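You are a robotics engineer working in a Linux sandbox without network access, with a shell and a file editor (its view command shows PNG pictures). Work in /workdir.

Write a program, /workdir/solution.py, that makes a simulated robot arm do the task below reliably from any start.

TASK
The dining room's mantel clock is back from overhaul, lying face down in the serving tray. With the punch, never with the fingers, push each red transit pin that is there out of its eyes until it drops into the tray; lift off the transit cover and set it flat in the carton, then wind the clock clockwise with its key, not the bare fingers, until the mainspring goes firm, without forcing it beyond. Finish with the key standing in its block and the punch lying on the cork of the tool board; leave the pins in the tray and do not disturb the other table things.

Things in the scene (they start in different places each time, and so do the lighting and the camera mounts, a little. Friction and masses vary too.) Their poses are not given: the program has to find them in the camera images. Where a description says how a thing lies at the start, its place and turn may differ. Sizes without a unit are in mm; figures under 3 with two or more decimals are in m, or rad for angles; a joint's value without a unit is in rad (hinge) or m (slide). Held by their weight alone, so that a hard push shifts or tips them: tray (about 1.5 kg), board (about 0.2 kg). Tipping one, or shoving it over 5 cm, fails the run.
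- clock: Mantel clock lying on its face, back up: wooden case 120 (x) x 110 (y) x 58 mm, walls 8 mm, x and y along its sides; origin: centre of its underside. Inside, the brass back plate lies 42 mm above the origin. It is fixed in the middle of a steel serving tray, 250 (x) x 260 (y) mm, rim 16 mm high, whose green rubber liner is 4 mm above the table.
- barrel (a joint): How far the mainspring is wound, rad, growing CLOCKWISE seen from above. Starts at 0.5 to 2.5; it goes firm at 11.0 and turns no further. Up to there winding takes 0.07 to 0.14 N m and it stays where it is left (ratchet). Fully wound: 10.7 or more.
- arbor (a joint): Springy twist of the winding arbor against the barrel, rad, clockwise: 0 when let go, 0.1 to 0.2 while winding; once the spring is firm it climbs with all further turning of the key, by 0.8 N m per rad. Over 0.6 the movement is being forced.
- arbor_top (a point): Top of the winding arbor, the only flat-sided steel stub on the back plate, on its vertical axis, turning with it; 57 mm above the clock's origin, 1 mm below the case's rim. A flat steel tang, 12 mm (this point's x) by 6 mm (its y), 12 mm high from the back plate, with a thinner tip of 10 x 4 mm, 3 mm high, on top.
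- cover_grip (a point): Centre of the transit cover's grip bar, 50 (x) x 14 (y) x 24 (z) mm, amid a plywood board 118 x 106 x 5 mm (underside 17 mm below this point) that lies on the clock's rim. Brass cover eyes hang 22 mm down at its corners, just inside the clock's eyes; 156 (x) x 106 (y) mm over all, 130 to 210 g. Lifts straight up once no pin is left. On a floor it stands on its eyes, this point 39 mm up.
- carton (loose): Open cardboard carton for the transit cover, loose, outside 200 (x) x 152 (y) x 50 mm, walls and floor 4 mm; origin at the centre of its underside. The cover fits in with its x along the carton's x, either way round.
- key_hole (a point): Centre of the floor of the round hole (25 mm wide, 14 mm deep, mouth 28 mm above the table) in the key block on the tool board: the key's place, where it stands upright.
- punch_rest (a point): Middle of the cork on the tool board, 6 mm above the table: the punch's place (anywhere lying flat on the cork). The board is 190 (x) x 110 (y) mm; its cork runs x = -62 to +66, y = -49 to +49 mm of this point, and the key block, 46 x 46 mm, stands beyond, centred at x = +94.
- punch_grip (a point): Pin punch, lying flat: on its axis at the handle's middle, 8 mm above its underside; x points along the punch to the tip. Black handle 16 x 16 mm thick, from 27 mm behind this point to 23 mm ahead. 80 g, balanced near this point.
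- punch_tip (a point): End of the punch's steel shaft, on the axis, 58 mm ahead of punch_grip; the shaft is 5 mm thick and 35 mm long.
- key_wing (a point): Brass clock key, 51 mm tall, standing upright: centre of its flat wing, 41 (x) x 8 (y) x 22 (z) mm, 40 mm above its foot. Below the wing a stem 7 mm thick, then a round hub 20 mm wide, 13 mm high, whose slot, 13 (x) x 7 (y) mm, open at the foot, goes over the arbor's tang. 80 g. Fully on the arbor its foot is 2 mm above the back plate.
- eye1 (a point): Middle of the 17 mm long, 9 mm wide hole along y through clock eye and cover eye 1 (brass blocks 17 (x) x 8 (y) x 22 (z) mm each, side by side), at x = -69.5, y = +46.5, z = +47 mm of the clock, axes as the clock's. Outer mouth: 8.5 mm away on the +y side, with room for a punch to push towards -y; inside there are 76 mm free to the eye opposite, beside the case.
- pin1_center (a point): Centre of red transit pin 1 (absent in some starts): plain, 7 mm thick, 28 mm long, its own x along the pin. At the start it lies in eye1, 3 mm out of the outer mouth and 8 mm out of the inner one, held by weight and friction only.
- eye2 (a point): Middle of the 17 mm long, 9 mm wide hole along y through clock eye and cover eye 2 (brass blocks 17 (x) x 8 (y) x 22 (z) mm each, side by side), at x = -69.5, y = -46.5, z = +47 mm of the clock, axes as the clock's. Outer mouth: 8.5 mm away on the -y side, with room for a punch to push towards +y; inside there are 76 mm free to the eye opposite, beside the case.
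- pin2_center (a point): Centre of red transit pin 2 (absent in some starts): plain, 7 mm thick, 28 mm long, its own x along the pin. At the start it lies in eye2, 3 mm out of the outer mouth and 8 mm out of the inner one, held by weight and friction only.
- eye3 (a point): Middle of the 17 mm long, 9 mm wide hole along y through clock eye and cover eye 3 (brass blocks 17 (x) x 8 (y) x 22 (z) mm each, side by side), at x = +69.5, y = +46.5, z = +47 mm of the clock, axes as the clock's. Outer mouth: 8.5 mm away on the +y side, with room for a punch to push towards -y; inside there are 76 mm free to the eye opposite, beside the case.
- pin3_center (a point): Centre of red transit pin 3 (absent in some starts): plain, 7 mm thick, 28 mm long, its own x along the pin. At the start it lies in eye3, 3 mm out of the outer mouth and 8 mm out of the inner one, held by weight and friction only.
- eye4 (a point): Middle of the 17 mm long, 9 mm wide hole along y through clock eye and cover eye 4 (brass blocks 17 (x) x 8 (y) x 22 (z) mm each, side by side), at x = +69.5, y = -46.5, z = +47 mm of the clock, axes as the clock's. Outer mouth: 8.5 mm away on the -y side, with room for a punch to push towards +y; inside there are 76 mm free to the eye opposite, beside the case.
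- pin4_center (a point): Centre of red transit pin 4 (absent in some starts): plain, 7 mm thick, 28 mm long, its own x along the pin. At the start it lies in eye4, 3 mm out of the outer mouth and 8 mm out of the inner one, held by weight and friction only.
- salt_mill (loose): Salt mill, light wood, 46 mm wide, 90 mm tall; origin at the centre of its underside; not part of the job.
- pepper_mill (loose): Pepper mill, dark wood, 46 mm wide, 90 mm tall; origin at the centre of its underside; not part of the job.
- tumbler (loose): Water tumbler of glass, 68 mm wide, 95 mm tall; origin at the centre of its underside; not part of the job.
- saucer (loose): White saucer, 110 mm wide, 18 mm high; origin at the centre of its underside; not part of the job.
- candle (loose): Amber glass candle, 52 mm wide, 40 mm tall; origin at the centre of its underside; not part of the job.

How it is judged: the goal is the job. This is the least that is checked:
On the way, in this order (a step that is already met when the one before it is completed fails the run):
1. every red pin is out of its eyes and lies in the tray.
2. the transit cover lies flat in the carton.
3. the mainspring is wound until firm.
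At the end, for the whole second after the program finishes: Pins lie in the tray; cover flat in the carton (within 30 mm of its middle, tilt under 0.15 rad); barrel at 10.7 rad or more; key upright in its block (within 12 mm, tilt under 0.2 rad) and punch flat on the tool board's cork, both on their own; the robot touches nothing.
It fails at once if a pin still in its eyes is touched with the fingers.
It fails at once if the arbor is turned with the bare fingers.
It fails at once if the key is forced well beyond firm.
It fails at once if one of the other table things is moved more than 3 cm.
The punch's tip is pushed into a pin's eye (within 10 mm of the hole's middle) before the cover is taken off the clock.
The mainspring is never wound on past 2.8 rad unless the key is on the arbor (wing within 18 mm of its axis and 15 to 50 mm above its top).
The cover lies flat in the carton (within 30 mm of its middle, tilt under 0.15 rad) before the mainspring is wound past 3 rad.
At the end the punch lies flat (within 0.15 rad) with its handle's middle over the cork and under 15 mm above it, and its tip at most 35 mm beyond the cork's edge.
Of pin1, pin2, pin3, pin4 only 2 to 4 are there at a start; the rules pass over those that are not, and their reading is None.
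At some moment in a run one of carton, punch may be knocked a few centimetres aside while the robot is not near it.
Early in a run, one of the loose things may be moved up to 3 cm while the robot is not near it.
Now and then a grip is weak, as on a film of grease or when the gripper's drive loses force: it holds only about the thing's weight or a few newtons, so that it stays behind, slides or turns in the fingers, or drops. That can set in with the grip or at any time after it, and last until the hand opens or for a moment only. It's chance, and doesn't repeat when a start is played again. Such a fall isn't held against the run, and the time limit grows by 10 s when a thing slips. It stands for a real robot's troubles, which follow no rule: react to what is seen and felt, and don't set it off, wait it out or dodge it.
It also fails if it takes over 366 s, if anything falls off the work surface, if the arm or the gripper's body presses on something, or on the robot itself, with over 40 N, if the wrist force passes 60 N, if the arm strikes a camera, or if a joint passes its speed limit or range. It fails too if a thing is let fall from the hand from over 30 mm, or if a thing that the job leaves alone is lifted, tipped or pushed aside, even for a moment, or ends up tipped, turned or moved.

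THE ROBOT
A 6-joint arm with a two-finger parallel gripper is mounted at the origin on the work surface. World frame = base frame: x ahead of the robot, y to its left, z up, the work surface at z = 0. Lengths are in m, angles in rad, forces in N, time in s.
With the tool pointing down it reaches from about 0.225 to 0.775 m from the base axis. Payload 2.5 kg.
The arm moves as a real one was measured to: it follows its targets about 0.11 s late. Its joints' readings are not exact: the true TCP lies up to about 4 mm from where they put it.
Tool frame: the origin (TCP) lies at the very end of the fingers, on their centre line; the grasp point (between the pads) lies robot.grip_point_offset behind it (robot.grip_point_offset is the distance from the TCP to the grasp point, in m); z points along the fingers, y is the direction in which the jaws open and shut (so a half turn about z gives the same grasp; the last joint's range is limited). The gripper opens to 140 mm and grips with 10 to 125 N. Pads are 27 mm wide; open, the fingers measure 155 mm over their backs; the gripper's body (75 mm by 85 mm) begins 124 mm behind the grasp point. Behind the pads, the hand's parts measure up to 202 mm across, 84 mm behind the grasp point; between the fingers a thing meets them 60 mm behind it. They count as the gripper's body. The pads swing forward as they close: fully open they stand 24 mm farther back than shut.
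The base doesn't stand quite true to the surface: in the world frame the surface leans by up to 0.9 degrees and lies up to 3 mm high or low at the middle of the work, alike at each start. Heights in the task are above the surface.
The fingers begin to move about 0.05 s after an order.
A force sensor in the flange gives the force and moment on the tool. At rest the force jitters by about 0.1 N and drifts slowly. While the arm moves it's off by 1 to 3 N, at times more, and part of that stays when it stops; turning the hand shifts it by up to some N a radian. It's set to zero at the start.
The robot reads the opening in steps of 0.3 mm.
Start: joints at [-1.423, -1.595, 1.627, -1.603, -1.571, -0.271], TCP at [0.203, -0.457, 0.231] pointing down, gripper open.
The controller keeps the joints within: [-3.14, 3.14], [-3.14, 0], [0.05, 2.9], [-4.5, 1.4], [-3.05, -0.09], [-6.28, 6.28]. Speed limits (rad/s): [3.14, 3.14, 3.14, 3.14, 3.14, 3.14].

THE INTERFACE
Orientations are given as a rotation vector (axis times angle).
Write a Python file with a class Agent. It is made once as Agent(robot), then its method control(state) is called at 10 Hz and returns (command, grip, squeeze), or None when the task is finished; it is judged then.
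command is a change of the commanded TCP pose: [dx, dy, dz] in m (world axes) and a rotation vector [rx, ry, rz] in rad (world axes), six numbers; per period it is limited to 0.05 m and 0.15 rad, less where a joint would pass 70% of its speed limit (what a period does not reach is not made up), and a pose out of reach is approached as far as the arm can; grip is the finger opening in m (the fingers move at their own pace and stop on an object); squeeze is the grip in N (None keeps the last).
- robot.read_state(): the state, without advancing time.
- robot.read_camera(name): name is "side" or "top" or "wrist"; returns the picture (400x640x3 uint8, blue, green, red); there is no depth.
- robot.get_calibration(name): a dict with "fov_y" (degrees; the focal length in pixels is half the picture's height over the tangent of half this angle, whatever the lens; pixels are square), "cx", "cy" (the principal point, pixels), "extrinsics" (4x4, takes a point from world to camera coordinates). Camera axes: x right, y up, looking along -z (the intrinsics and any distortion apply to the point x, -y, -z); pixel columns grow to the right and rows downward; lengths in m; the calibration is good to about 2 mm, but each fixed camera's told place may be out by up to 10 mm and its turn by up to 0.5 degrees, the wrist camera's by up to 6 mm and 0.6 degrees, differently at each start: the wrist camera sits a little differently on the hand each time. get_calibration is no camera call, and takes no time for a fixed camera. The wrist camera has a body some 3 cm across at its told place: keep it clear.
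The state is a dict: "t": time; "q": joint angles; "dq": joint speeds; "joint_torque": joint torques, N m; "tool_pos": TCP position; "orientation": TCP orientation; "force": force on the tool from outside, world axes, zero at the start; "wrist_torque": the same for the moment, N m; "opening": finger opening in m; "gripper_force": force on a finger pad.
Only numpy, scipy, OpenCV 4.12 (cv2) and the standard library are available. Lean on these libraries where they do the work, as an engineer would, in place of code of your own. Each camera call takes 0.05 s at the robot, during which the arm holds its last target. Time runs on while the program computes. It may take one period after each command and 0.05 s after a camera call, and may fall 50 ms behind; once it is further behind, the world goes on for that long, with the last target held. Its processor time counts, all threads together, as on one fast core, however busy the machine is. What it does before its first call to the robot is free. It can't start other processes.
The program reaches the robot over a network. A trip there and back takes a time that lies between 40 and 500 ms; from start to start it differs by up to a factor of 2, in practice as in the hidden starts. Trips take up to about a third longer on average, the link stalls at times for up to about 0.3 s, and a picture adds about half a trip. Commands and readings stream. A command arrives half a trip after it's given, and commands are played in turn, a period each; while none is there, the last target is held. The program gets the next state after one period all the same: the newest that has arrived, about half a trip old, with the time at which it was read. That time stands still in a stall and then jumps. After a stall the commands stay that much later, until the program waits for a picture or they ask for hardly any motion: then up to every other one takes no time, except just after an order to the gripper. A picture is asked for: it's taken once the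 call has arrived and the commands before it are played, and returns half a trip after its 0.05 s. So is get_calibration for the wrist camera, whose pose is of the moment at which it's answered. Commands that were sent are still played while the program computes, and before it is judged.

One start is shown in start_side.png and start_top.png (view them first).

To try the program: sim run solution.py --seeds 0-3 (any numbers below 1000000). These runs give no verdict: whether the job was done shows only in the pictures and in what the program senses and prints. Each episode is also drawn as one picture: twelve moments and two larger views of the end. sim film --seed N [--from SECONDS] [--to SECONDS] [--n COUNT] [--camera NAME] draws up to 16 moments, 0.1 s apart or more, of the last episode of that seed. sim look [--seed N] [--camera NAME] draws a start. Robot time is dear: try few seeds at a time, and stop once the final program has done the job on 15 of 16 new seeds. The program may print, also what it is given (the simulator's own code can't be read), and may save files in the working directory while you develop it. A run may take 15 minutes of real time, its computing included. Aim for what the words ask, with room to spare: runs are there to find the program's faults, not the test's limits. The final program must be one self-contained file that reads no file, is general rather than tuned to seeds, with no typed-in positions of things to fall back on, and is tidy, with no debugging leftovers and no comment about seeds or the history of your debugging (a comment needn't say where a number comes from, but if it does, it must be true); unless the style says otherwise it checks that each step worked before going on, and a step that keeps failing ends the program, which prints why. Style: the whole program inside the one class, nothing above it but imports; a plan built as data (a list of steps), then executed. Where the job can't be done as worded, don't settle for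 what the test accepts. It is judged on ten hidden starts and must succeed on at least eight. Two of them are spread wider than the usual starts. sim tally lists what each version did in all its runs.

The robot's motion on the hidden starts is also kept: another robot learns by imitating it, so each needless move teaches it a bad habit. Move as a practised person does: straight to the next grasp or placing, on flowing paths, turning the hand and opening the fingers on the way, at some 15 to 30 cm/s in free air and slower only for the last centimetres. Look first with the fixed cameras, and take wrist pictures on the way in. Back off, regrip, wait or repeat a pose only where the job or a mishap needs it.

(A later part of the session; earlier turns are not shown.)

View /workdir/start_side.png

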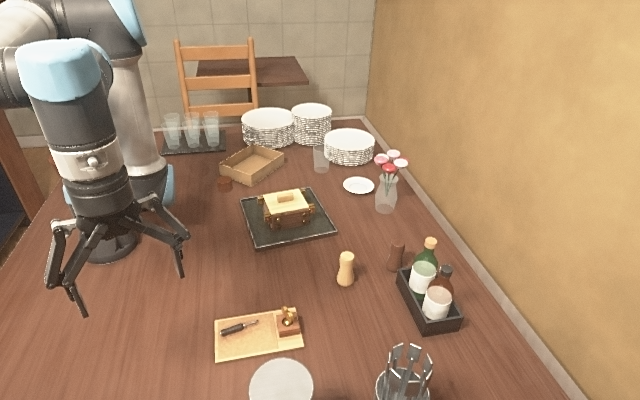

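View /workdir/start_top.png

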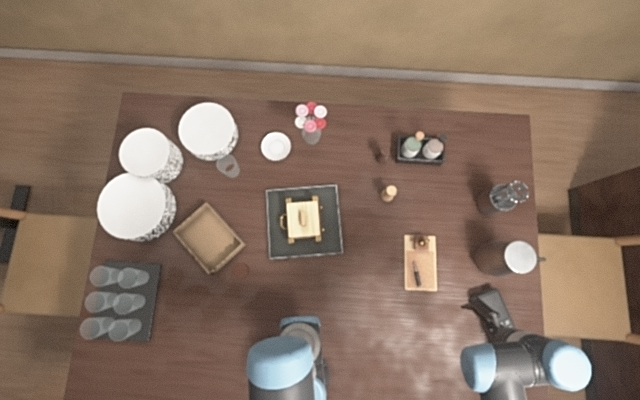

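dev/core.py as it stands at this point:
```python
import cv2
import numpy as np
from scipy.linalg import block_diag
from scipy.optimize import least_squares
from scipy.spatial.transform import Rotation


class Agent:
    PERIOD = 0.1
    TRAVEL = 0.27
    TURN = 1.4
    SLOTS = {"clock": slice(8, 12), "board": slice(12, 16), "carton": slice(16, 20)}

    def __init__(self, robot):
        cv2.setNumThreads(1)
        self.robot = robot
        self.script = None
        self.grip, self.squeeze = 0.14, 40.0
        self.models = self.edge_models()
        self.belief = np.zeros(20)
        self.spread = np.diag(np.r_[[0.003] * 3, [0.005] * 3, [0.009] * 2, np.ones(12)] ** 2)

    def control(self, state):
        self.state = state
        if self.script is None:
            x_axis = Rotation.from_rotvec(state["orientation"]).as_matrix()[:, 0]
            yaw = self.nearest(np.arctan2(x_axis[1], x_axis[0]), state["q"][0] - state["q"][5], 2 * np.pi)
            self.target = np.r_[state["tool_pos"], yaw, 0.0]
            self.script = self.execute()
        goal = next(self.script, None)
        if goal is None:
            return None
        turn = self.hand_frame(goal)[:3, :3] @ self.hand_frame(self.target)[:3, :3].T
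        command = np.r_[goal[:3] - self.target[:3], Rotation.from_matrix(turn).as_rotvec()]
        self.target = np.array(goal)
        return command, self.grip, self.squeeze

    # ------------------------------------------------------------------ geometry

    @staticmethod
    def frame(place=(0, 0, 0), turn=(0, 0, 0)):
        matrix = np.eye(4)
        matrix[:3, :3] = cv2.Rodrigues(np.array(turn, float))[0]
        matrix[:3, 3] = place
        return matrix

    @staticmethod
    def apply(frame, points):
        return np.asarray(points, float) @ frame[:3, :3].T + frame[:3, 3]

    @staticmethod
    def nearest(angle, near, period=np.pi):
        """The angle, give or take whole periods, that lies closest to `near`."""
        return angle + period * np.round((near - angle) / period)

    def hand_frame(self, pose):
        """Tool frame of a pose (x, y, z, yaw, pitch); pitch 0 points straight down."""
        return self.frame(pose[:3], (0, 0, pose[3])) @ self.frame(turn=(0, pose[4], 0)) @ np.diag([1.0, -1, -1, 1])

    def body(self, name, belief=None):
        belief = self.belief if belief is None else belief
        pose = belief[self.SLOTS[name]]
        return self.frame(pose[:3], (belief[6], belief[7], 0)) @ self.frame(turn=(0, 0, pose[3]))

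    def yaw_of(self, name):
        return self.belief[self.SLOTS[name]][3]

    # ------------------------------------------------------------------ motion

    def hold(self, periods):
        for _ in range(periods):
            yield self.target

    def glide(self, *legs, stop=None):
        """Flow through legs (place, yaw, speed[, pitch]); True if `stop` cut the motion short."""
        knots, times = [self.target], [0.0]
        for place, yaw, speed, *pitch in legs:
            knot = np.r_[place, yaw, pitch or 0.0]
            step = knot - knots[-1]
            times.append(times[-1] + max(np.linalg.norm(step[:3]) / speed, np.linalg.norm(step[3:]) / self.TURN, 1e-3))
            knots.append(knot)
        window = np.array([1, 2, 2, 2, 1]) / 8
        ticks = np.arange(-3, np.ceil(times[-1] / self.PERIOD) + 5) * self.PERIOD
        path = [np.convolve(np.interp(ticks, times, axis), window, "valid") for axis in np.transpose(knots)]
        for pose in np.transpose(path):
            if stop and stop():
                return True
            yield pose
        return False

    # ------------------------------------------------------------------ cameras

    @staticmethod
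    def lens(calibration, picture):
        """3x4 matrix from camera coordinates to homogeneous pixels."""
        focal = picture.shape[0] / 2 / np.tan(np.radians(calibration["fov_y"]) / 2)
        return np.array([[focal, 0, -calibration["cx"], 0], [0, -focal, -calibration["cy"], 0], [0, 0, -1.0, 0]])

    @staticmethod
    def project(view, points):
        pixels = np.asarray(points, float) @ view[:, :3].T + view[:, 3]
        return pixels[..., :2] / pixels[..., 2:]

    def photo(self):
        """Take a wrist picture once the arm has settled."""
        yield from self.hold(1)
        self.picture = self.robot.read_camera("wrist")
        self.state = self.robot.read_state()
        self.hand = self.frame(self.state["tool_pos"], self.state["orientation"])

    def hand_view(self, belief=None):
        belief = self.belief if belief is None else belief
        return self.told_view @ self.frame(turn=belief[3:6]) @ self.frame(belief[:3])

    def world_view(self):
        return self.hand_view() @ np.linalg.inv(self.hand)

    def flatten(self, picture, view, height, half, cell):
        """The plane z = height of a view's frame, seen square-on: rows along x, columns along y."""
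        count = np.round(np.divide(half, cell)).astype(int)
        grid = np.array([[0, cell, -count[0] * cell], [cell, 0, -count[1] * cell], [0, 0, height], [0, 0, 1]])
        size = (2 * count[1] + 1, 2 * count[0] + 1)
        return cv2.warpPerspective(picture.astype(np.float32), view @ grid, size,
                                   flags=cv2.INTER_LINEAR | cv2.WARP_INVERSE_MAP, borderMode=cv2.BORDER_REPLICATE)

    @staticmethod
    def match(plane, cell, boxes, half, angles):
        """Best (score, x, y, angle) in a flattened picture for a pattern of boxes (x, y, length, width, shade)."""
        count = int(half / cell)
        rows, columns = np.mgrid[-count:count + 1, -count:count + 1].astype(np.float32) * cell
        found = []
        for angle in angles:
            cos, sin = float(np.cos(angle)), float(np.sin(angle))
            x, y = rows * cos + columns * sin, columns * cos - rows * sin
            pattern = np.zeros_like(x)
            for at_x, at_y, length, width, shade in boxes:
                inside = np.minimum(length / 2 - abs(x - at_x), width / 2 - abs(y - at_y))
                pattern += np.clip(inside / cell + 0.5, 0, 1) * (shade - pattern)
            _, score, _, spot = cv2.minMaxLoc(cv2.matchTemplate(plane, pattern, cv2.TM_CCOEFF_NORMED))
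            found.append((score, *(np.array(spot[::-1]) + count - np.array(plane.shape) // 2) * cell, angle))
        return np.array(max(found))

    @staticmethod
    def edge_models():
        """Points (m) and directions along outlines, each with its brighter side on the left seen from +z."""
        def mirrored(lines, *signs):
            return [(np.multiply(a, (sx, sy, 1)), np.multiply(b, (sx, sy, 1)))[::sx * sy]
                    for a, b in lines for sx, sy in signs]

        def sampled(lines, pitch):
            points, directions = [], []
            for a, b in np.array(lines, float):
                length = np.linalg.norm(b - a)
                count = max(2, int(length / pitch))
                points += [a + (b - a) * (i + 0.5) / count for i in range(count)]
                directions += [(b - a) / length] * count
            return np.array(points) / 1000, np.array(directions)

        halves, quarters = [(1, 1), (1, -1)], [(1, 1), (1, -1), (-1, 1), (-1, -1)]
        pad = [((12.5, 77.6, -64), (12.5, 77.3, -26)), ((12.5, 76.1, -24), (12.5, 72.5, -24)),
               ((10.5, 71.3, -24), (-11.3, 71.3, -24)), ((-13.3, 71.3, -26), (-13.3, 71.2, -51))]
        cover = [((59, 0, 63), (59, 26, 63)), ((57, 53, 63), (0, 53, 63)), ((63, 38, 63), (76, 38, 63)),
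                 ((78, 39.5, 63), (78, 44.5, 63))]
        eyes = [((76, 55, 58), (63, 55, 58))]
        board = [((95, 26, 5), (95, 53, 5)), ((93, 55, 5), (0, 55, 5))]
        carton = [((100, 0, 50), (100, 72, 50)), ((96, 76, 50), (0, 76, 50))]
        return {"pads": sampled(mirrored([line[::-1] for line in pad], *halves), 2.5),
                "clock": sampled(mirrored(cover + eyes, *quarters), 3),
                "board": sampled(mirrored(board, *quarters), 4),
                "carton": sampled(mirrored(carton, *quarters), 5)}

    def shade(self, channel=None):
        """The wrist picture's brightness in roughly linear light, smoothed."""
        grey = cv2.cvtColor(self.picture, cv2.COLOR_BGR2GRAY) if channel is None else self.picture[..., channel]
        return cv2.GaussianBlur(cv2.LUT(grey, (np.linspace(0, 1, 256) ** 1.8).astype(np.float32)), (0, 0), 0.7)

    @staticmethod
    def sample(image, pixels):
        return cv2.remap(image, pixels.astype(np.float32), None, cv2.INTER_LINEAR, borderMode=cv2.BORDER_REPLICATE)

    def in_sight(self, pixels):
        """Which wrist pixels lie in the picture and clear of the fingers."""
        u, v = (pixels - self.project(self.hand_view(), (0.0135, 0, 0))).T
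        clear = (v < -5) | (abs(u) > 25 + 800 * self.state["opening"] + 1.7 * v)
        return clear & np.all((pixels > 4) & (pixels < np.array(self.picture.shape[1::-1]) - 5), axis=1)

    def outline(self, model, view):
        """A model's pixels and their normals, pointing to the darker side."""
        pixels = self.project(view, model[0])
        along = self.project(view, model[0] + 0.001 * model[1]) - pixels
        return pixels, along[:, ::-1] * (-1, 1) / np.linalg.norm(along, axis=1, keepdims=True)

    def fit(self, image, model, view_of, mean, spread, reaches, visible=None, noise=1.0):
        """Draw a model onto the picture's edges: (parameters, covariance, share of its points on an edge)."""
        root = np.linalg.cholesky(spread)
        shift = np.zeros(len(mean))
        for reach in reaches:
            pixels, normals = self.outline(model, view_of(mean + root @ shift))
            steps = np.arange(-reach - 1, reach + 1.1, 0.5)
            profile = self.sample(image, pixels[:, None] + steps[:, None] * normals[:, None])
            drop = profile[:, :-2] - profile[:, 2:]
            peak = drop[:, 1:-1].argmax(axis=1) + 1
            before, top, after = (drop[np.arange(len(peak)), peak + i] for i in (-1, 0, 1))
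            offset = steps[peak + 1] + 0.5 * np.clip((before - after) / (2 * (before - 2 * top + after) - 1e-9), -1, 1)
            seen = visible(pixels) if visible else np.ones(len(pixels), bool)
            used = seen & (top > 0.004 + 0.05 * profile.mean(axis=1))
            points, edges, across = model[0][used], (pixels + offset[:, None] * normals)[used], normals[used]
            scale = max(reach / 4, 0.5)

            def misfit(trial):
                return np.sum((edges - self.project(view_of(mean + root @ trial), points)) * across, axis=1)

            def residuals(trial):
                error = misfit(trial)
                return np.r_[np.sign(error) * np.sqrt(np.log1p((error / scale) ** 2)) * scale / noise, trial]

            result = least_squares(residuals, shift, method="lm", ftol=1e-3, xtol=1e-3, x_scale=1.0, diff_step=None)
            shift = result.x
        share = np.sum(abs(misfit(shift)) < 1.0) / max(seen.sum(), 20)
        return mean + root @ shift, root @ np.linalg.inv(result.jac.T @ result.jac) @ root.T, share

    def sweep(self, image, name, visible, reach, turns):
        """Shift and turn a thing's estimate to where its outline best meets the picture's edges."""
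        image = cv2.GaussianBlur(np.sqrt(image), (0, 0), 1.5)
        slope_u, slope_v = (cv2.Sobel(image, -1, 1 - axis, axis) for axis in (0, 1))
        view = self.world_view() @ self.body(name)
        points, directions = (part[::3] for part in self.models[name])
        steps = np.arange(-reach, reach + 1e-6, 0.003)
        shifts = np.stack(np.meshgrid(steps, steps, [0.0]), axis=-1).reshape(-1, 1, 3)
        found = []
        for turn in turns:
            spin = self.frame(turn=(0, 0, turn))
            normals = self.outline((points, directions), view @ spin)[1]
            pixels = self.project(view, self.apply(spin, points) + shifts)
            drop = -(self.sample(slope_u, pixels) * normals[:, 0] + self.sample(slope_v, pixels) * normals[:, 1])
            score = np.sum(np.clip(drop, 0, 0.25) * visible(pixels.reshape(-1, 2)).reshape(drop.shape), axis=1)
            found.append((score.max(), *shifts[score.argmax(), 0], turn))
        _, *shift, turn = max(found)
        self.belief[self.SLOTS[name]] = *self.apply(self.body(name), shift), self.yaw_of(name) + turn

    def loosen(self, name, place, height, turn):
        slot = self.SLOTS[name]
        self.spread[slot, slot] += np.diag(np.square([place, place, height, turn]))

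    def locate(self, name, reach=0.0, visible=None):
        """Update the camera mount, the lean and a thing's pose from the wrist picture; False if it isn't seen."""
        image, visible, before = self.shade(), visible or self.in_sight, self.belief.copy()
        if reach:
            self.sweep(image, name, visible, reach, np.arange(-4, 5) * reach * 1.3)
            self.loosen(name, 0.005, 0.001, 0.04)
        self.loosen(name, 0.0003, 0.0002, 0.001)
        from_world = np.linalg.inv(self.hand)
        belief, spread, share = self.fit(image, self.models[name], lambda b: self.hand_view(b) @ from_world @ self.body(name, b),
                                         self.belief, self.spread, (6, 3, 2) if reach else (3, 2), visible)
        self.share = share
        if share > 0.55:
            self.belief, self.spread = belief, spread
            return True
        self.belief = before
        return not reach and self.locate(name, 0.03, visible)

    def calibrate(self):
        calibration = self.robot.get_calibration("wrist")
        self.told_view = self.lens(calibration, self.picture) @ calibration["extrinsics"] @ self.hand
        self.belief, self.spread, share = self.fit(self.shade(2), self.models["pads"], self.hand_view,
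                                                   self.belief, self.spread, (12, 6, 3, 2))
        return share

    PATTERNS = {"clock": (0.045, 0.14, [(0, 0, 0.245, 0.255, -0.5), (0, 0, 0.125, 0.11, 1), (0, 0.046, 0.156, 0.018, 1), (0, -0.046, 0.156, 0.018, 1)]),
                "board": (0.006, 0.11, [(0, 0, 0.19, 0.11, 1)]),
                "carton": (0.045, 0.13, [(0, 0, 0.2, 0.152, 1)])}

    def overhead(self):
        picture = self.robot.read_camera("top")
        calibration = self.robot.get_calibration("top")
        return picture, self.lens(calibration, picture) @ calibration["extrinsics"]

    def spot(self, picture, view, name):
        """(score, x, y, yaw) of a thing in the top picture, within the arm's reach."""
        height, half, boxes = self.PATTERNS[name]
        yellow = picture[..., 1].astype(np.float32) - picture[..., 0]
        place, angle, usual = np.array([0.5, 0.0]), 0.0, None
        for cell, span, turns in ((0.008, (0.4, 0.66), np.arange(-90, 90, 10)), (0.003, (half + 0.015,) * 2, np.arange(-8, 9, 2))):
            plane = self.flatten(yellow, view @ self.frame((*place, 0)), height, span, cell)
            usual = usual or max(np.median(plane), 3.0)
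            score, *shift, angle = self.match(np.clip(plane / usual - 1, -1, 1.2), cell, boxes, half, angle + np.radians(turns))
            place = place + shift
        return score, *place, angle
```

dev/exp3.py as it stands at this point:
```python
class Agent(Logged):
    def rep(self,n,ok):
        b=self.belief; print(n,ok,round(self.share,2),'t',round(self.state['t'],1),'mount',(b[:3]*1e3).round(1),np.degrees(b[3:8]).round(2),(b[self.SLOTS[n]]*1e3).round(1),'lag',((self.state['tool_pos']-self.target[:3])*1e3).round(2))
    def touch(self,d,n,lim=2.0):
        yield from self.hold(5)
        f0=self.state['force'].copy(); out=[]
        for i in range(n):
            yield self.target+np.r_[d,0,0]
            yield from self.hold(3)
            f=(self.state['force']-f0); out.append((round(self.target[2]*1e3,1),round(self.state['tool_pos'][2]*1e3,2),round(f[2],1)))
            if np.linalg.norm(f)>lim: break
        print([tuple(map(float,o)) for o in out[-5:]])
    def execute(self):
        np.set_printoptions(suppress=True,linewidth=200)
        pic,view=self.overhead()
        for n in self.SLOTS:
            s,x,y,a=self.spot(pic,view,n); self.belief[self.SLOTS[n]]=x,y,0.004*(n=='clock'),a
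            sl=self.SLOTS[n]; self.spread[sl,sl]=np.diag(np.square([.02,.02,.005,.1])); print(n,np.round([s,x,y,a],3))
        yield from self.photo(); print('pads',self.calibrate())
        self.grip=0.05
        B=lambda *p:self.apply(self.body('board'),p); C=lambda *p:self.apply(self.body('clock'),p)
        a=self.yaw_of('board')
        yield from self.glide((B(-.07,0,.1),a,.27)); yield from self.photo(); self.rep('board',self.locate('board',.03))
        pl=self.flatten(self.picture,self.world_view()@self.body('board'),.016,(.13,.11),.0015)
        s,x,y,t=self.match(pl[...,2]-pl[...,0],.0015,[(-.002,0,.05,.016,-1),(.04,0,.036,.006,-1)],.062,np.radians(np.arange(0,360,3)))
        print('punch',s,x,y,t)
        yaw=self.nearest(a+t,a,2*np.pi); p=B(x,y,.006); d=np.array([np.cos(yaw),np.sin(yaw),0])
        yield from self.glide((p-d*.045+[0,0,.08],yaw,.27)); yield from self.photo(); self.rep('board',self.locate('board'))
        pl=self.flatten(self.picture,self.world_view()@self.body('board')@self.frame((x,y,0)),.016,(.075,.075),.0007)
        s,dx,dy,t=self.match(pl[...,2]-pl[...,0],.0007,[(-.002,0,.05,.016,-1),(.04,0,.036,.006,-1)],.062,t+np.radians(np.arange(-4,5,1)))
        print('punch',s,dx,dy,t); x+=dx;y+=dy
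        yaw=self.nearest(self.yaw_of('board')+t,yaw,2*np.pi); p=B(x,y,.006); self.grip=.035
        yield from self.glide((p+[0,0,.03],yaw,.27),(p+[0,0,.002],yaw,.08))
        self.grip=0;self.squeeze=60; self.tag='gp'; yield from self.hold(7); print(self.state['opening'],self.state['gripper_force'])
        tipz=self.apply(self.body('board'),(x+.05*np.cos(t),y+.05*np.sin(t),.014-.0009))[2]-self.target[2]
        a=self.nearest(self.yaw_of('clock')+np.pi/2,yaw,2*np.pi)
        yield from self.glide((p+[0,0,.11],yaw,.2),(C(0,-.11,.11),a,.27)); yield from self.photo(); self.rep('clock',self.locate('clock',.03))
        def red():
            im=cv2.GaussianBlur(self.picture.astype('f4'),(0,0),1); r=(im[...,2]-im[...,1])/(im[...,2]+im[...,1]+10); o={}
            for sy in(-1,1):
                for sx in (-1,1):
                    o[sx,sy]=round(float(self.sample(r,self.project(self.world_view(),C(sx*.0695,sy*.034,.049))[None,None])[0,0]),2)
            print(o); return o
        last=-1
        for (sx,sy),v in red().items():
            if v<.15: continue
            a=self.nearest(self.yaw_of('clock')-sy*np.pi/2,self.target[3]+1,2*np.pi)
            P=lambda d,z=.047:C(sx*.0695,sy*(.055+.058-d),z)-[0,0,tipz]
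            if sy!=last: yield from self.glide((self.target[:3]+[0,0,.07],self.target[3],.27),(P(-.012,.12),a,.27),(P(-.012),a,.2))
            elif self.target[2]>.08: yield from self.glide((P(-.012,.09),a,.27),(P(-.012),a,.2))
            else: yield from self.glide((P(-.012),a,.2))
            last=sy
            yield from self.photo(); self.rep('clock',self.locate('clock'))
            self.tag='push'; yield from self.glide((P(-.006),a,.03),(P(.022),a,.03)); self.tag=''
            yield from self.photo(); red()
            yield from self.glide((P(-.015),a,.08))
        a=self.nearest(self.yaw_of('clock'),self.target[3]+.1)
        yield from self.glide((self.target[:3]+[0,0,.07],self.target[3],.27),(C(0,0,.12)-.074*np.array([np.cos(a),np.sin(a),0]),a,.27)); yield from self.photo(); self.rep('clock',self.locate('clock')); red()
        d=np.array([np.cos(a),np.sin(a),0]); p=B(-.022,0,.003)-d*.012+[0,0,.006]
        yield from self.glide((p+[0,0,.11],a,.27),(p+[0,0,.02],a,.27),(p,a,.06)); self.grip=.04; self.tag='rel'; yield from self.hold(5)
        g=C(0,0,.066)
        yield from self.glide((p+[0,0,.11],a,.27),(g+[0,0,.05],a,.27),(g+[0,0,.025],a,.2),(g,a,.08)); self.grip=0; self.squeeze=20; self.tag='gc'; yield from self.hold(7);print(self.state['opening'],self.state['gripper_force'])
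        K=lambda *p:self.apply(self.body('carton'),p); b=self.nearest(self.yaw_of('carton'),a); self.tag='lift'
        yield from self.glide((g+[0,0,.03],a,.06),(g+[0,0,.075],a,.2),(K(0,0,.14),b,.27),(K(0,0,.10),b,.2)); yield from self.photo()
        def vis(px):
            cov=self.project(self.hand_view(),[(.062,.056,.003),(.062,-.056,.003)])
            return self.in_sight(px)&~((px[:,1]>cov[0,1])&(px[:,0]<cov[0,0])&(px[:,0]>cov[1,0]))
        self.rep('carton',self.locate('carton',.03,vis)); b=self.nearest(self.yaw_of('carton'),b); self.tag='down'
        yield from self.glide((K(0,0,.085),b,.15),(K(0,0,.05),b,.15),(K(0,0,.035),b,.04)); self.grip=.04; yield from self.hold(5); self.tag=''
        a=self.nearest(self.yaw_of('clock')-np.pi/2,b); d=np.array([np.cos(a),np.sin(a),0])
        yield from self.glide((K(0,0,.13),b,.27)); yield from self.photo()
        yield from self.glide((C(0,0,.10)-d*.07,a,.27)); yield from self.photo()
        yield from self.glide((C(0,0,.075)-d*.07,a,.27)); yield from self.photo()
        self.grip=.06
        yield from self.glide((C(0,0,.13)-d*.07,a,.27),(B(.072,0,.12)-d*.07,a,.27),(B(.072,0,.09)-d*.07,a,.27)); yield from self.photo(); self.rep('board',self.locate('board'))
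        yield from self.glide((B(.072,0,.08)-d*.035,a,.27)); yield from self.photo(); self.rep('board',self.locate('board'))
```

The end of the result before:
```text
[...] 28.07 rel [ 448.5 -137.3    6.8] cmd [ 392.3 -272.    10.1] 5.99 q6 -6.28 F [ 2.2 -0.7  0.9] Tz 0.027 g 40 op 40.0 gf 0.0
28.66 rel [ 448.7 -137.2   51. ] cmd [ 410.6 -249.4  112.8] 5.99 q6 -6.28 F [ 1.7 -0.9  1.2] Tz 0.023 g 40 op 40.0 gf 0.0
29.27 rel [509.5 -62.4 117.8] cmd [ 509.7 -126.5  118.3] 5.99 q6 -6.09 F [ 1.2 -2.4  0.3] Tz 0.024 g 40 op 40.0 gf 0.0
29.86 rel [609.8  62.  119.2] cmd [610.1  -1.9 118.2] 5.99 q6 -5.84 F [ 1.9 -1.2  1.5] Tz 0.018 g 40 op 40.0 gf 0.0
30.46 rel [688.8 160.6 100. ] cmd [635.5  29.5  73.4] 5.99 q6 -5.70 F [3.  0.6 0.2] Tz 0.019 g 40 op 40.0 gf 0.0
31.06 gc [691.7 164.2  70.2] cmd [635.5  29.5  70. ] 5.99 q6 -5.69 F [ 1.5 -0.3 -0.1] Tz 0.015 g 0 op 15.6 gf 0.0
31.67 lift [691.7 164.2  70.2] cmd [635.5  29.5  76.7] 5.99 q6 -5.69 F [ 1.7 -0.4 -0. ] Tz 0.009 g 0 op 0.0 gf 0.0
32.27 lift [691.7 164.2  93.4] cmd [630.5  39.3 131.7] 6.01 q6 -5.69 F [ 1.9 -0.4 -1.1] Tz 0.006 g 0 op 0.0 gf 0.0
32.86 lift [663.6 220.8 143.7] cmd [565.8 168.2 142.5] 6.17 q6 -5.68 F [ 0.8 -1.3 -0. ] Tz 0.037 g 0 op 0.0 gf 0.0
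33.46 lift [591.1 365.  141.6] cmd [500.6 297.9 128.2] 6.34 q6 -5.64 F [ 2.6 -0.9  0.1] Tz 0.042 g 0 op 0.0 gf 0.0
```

```bash
cd /workdir; python3 - <<'E'
s=open('dev/core.py').read()
s=s.replace('''    def hold(self, periods):''','''    def last_joint(self, place, yaw):
        """The last joint's angle for a hand pointing down at `place`."""
        return np.arctan2(place[1], place[0]) - np.arcsin(0.133 / np.hypot(*place[:2])) - yaw

    def choose_yaw(self, angle, place, period=np.pi, bias=0.3):
        """The nearest equivalent yaw within the wrist's range, leaning to where the winding will start."""
        options = self.nearest(angle, self.target[3], period) + period * np.arange(-2, 3)
        joint = self.last_joint(place, options)
        cost = abs(options - self.target[3]) + bias * abs(joint + 4.6) + 100 * (abs(joint) > 5.6)
        return options[cost.argmin()]

    def hold(self, periods):''')
open('dev/core.py','w').write(s)
e=open('dev/exp3.py').read()
e=e.replace("a=self.nearest(self.yaw_of('clock')-sy*np.pi/2,self.target[3]+1,2*np.pi)","a=self.choose_yaw(self.yaw_of('clock')-sy*np.pi/2,C(0,0,0),2*np.pi)")
e=e.replace("a=self.nearest(self.yaw_of('clock'),self.target[3]+.1)","a=self.choose_yaw(self.yaw_of('clock'),B(0,0,0))")
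e=e.replace("        g=C(0,0,.066)\n","        g=C(0,0,.066); s,x,y,t=self.spot(*self.overhead(),'carton'); print('carton again',s,x,y,t); self.belief[16:]=x,y,0,t\n")
e=e.replace("a=self.nearest(self.yaw_of('clock')-np.pi/2,b)","a=self.choose_yaw(self.yaw_of('clock')-np.pi/2,B(0,0,0))")
e=e.replace("yield from self.photo(); red()\n","\n")
open('dev/exp3.py','w').write(e)
E
cat dev/core.py dev/logmix.py dev/exp3.py > dev/run.py; sim run dev/run.py --seeds 7-10 | grep -v '^    \(clock\|board\) \[' | grep -v '^    clock T'
```

```text
seed 7: stopped at 37.78 s: the force at the wrist passed 60 N (37.78 s, 0.17 s of it while the program computed)
  peaks (forces smoothed over 0.04 s; joint_speed as a share of its limit): {'wrist_N': 68.14, 'joint_speed': 0.52}
  printed:
    carton [ 0.924  0.396  0.264 -0.244]
    pads 1.0
    board True 1.0 t 2.7 mount [ 0.5 -1.6 -2. ] [ 0.19 -0.   -0.36  0.04  0.12] [ 474.6 -389.4   -3.2   12.9] lag [-0.01  0.01 -0.01]
    punch 0.7586753964424133 -0.021 0.0105 4.241150082346221
    board True 1.0 t 5.1 mount [ 0.3 -1.6 -2. ] [ 0.06 -0.2  -0.39  0.17  0.05] [ 475.3 -389.1   -3.1    9.8] lag [-0.01 -0.   -0.  ]
    punch 0.734537661075592 -0.0014 -0.0014 4.258603374866164
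    0.012204 61.586430072784424
    {(-1, -1): 0.31, (1, -1): 0.02, (-1, 1): 0.26, (1, 1): 0.23}
    {(-1, -1): 0.02, (1, -1): 0.02, (-1, 1): 0.03, (1, 1): 0.02}
    carton again 0.9275783896446228 0.396 0.261 -0.24434609527920614
    0.012882 21.514221131801605
    carton False 0.37 t 37.0 mount [ 0.2 -1.7 -2. ] [-0.24 -0.25 -0.66  0.19  0.42] [ 396.   261.     0.  -244.3] lag [-0.12 -0.03 -0.1 ]
seed 8: ran (44.27 s, 0.35 s of it while the program computed)
  peaks (forces smoothed over 0.04 s; joint_speed as a share of its limit): {'wrist_N': 5.84, 'joint_speed': 0.51}
  printed:
    carton [ 0.892  0.599  0.389 -1.082]
    pads 0.7857142857142857
    board True 1.0 t 2.8 mount [-1.4 -2.5 -2.4] [ 0.02 -0.02 -0.02  0.04  0.14] [ 391.5 -418.8   -4.3  -30.8] lag [0. 0. 0.]
    punch 0.6532057523727417 -0.024 0.015 0.4188790204786391
    board True 1.0 t 4.2 mount [-1.2 -2.4 -2.4] [-0.13  0.21 -0.06  0.19  0.3 ] [ 391.3 -418.    -5.1  -28. ] lag [-0.01  0.01  0.  ]
    punch 0.6404678821563721 -0.0007 0.0 0.43633231299858244
    0.012543 61.24169111251831
    {(-1, -1): 0.02, (1, -1): 0.34, (-1, 1): 0.36, (1, 1): 0.04}
    {(-1, -1): 0.02, (1, -1): 0.03, (-1, 1): 0.02, (1, 1): 0.03}
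    carton again 0.8883389830589294 0.599 0.387 -1.117010721276371
    0.012882 21.669969856739044
    carton True 1.0 t 32.3 mount [-1.  -2.2 -2.5] [-0.37  0.21  0.18  0.23  0.16] [  595.1   393.     -1.  -1077.3] lag [-0.12 -0.05 -0.21]
    board True 1.0 t 41.8 mount [-1.  -2.2 -2.5] [-0.26  0.12  0.17  0.24  0.16] [ 391.  -417.9   -4.8  -25.3] lag [-0.01  0.01 -0.01]
    board True 1.0 t 42.9 mount [-1.  -2.2 -2.5] [-0.26  0.12  0.17  0.21  0.15] [ 390.9 -417.4   -4.7  -25.9] lag [ 0.01 -0.01  0.03]
    /workdir/data/r_5698384391.pkl
seed 9: ran (52.2 s, 0.59 s of it while the program computed)
  peaks (forces smoothed over 0.04 s; joint_speed as a share of its limit): {'wrist_N': 6.1, 'joint_speed': 0.44}
  printed:
    carton [0.93  0.476 0.307 1.047]
    pads 1.0
    board True 1.0 t 3.0 mount [ 1.5  2.2 -1.4] [ 0.04 -0.03 -0.03  0.04  0.02] [ 505.6 -324.6   -2.  -241.6] lag [-0.02  0.01 -0.01]
    punch 0.616219162940979 -0.0105 -0.006 2.722713633111154
    board True 1.0 t 6.2 mount [ 1.7  2.2 -1.4] [ 0.15  0.27 -0.02  0.14  0.01] [ 504.5 -324.7   -2.3 -240.2] lag [-0.    0.01 -0.01]
    punch 0.6282863020896912 0.0014 -0.0014 2.705260340591211
    0.012204 61.50289177894592
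    {(-1, -1): 0.28, (1, -1): 0.27, (-1, 1): 0.17, (1, 1): 0.2}
    {(-1, -1): 0.07, (1, -1): 0.07, (-1, 1): 0.06, (1, 1): 0.07}
    carton again 0.9251388311386108 0.476 0.307 1.0471975511965976
    0.012882 21.58816695213318
    carton True 1.0 t 40.6 mount [ 1.8  2.1 -1.4] [-0.05  0.41 -0.17  0.3   0.32] [ 462.5  302.7    0.4 1056.1] lag [-0.01 -0.01  0.  ]
    board True 0.99 t 49.7 mount [ 1.7  2.1 -1.4] [-0.06  0.37 -0.19  0.31  0.3 ] [ 504.4 -325.2   -2.6 -244.1] lag [-0.02  0.01 -0.01]
    board True 0.97 t 50.7 mount [ 1.7  2.1 -1.4] [-0.06  0.37 -0.19  0.31  0.29] [ 504.4 -324.8   -2.6 -244.9] lag [ 0.01 -0.    0.02]
    /workdir/data/r_5739077574.pkl
seed 10: ran (42.1 s, 0.21 s of it while the program computed)
  peaks (forces smoothed over 0.04 s; joint_speed as a share of its limit): {'wrist_N': 6.86, 'joint_speed': 0.57}
  printed:
    carton [0.886 0.503 0.395 0.314]
    pads 0.7857142857142857
    board True 1.0 t 2.2 mount [-1.6 -4.6  3. ] [ 0.06  0.03 -0.05  0.16 -0.12] [ 413.  -377.4   -2.6  118. ] lag [-0.07  0.02  0.03]
    punch 0.5858268141746521 -0.0105 0.015 3.0892327760299634
    board True 1.0 t 5.4 mount [-1.8 -4.8  3.1] [ 0.38 -0.1  -0.06  0.15 -0.15] [ 413.6 -378.3   -2.5  116.8] lag [-0. -0. -0.]
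    punch 0.5976431965827942 0.0007 -0.0007 3.0717794835100203
    0.012543 61.08769655227661
    {(-1, -1): 0.03, (1, -1): 0.31, (-1, 1): 0.04, (1, 1): 0.25}
    {(-1, -1): 0.04, (1, -1): 0.04, (-1, 1): 0.03, (1, 1): 0.05}
    carton again 0.8702127933502197 0.548 0.384 0.3490658503988659
    0.012882 21.550891399383545
    carton True 1.0 t 31.6 mount [-1.9 -4.8  3.1] [ 0.3   0.03 -0.25  0.19 -0.34] [548.6 386.5   0.5 330.6] lag [-0.15 -0.06 -0.22]
    board True 1.0 t 39.8 mount [-1.9 -4.8  3.1] [ 0.28  0.05 -0.26  0.2  -0.27] [ 413.2 -378.6   -2.8  111. ] lag [-0.02  0.01  0.  ]
    board True 1.0 t 40.8 mount [-1.9 -4.8  3.1] [ 0.27  0.04 -0.27  0.28 -0.24] [ 413.  -378.8   -2.8  110.2] lag [-0.01  0.03 -0.02]
    /workdir/data/r_5697816370.pkl
seed 7 drawn, picture: /workdir/pics/film_31_7.png
seed 8 drawn, picture: /workdir/pics/film_31_8.png
seed 9 drawn, picture: /workdir/pics/film_31_9.png
seed 10 drawn, picture: /workdir/pics/film_31_10.png
4 run
```

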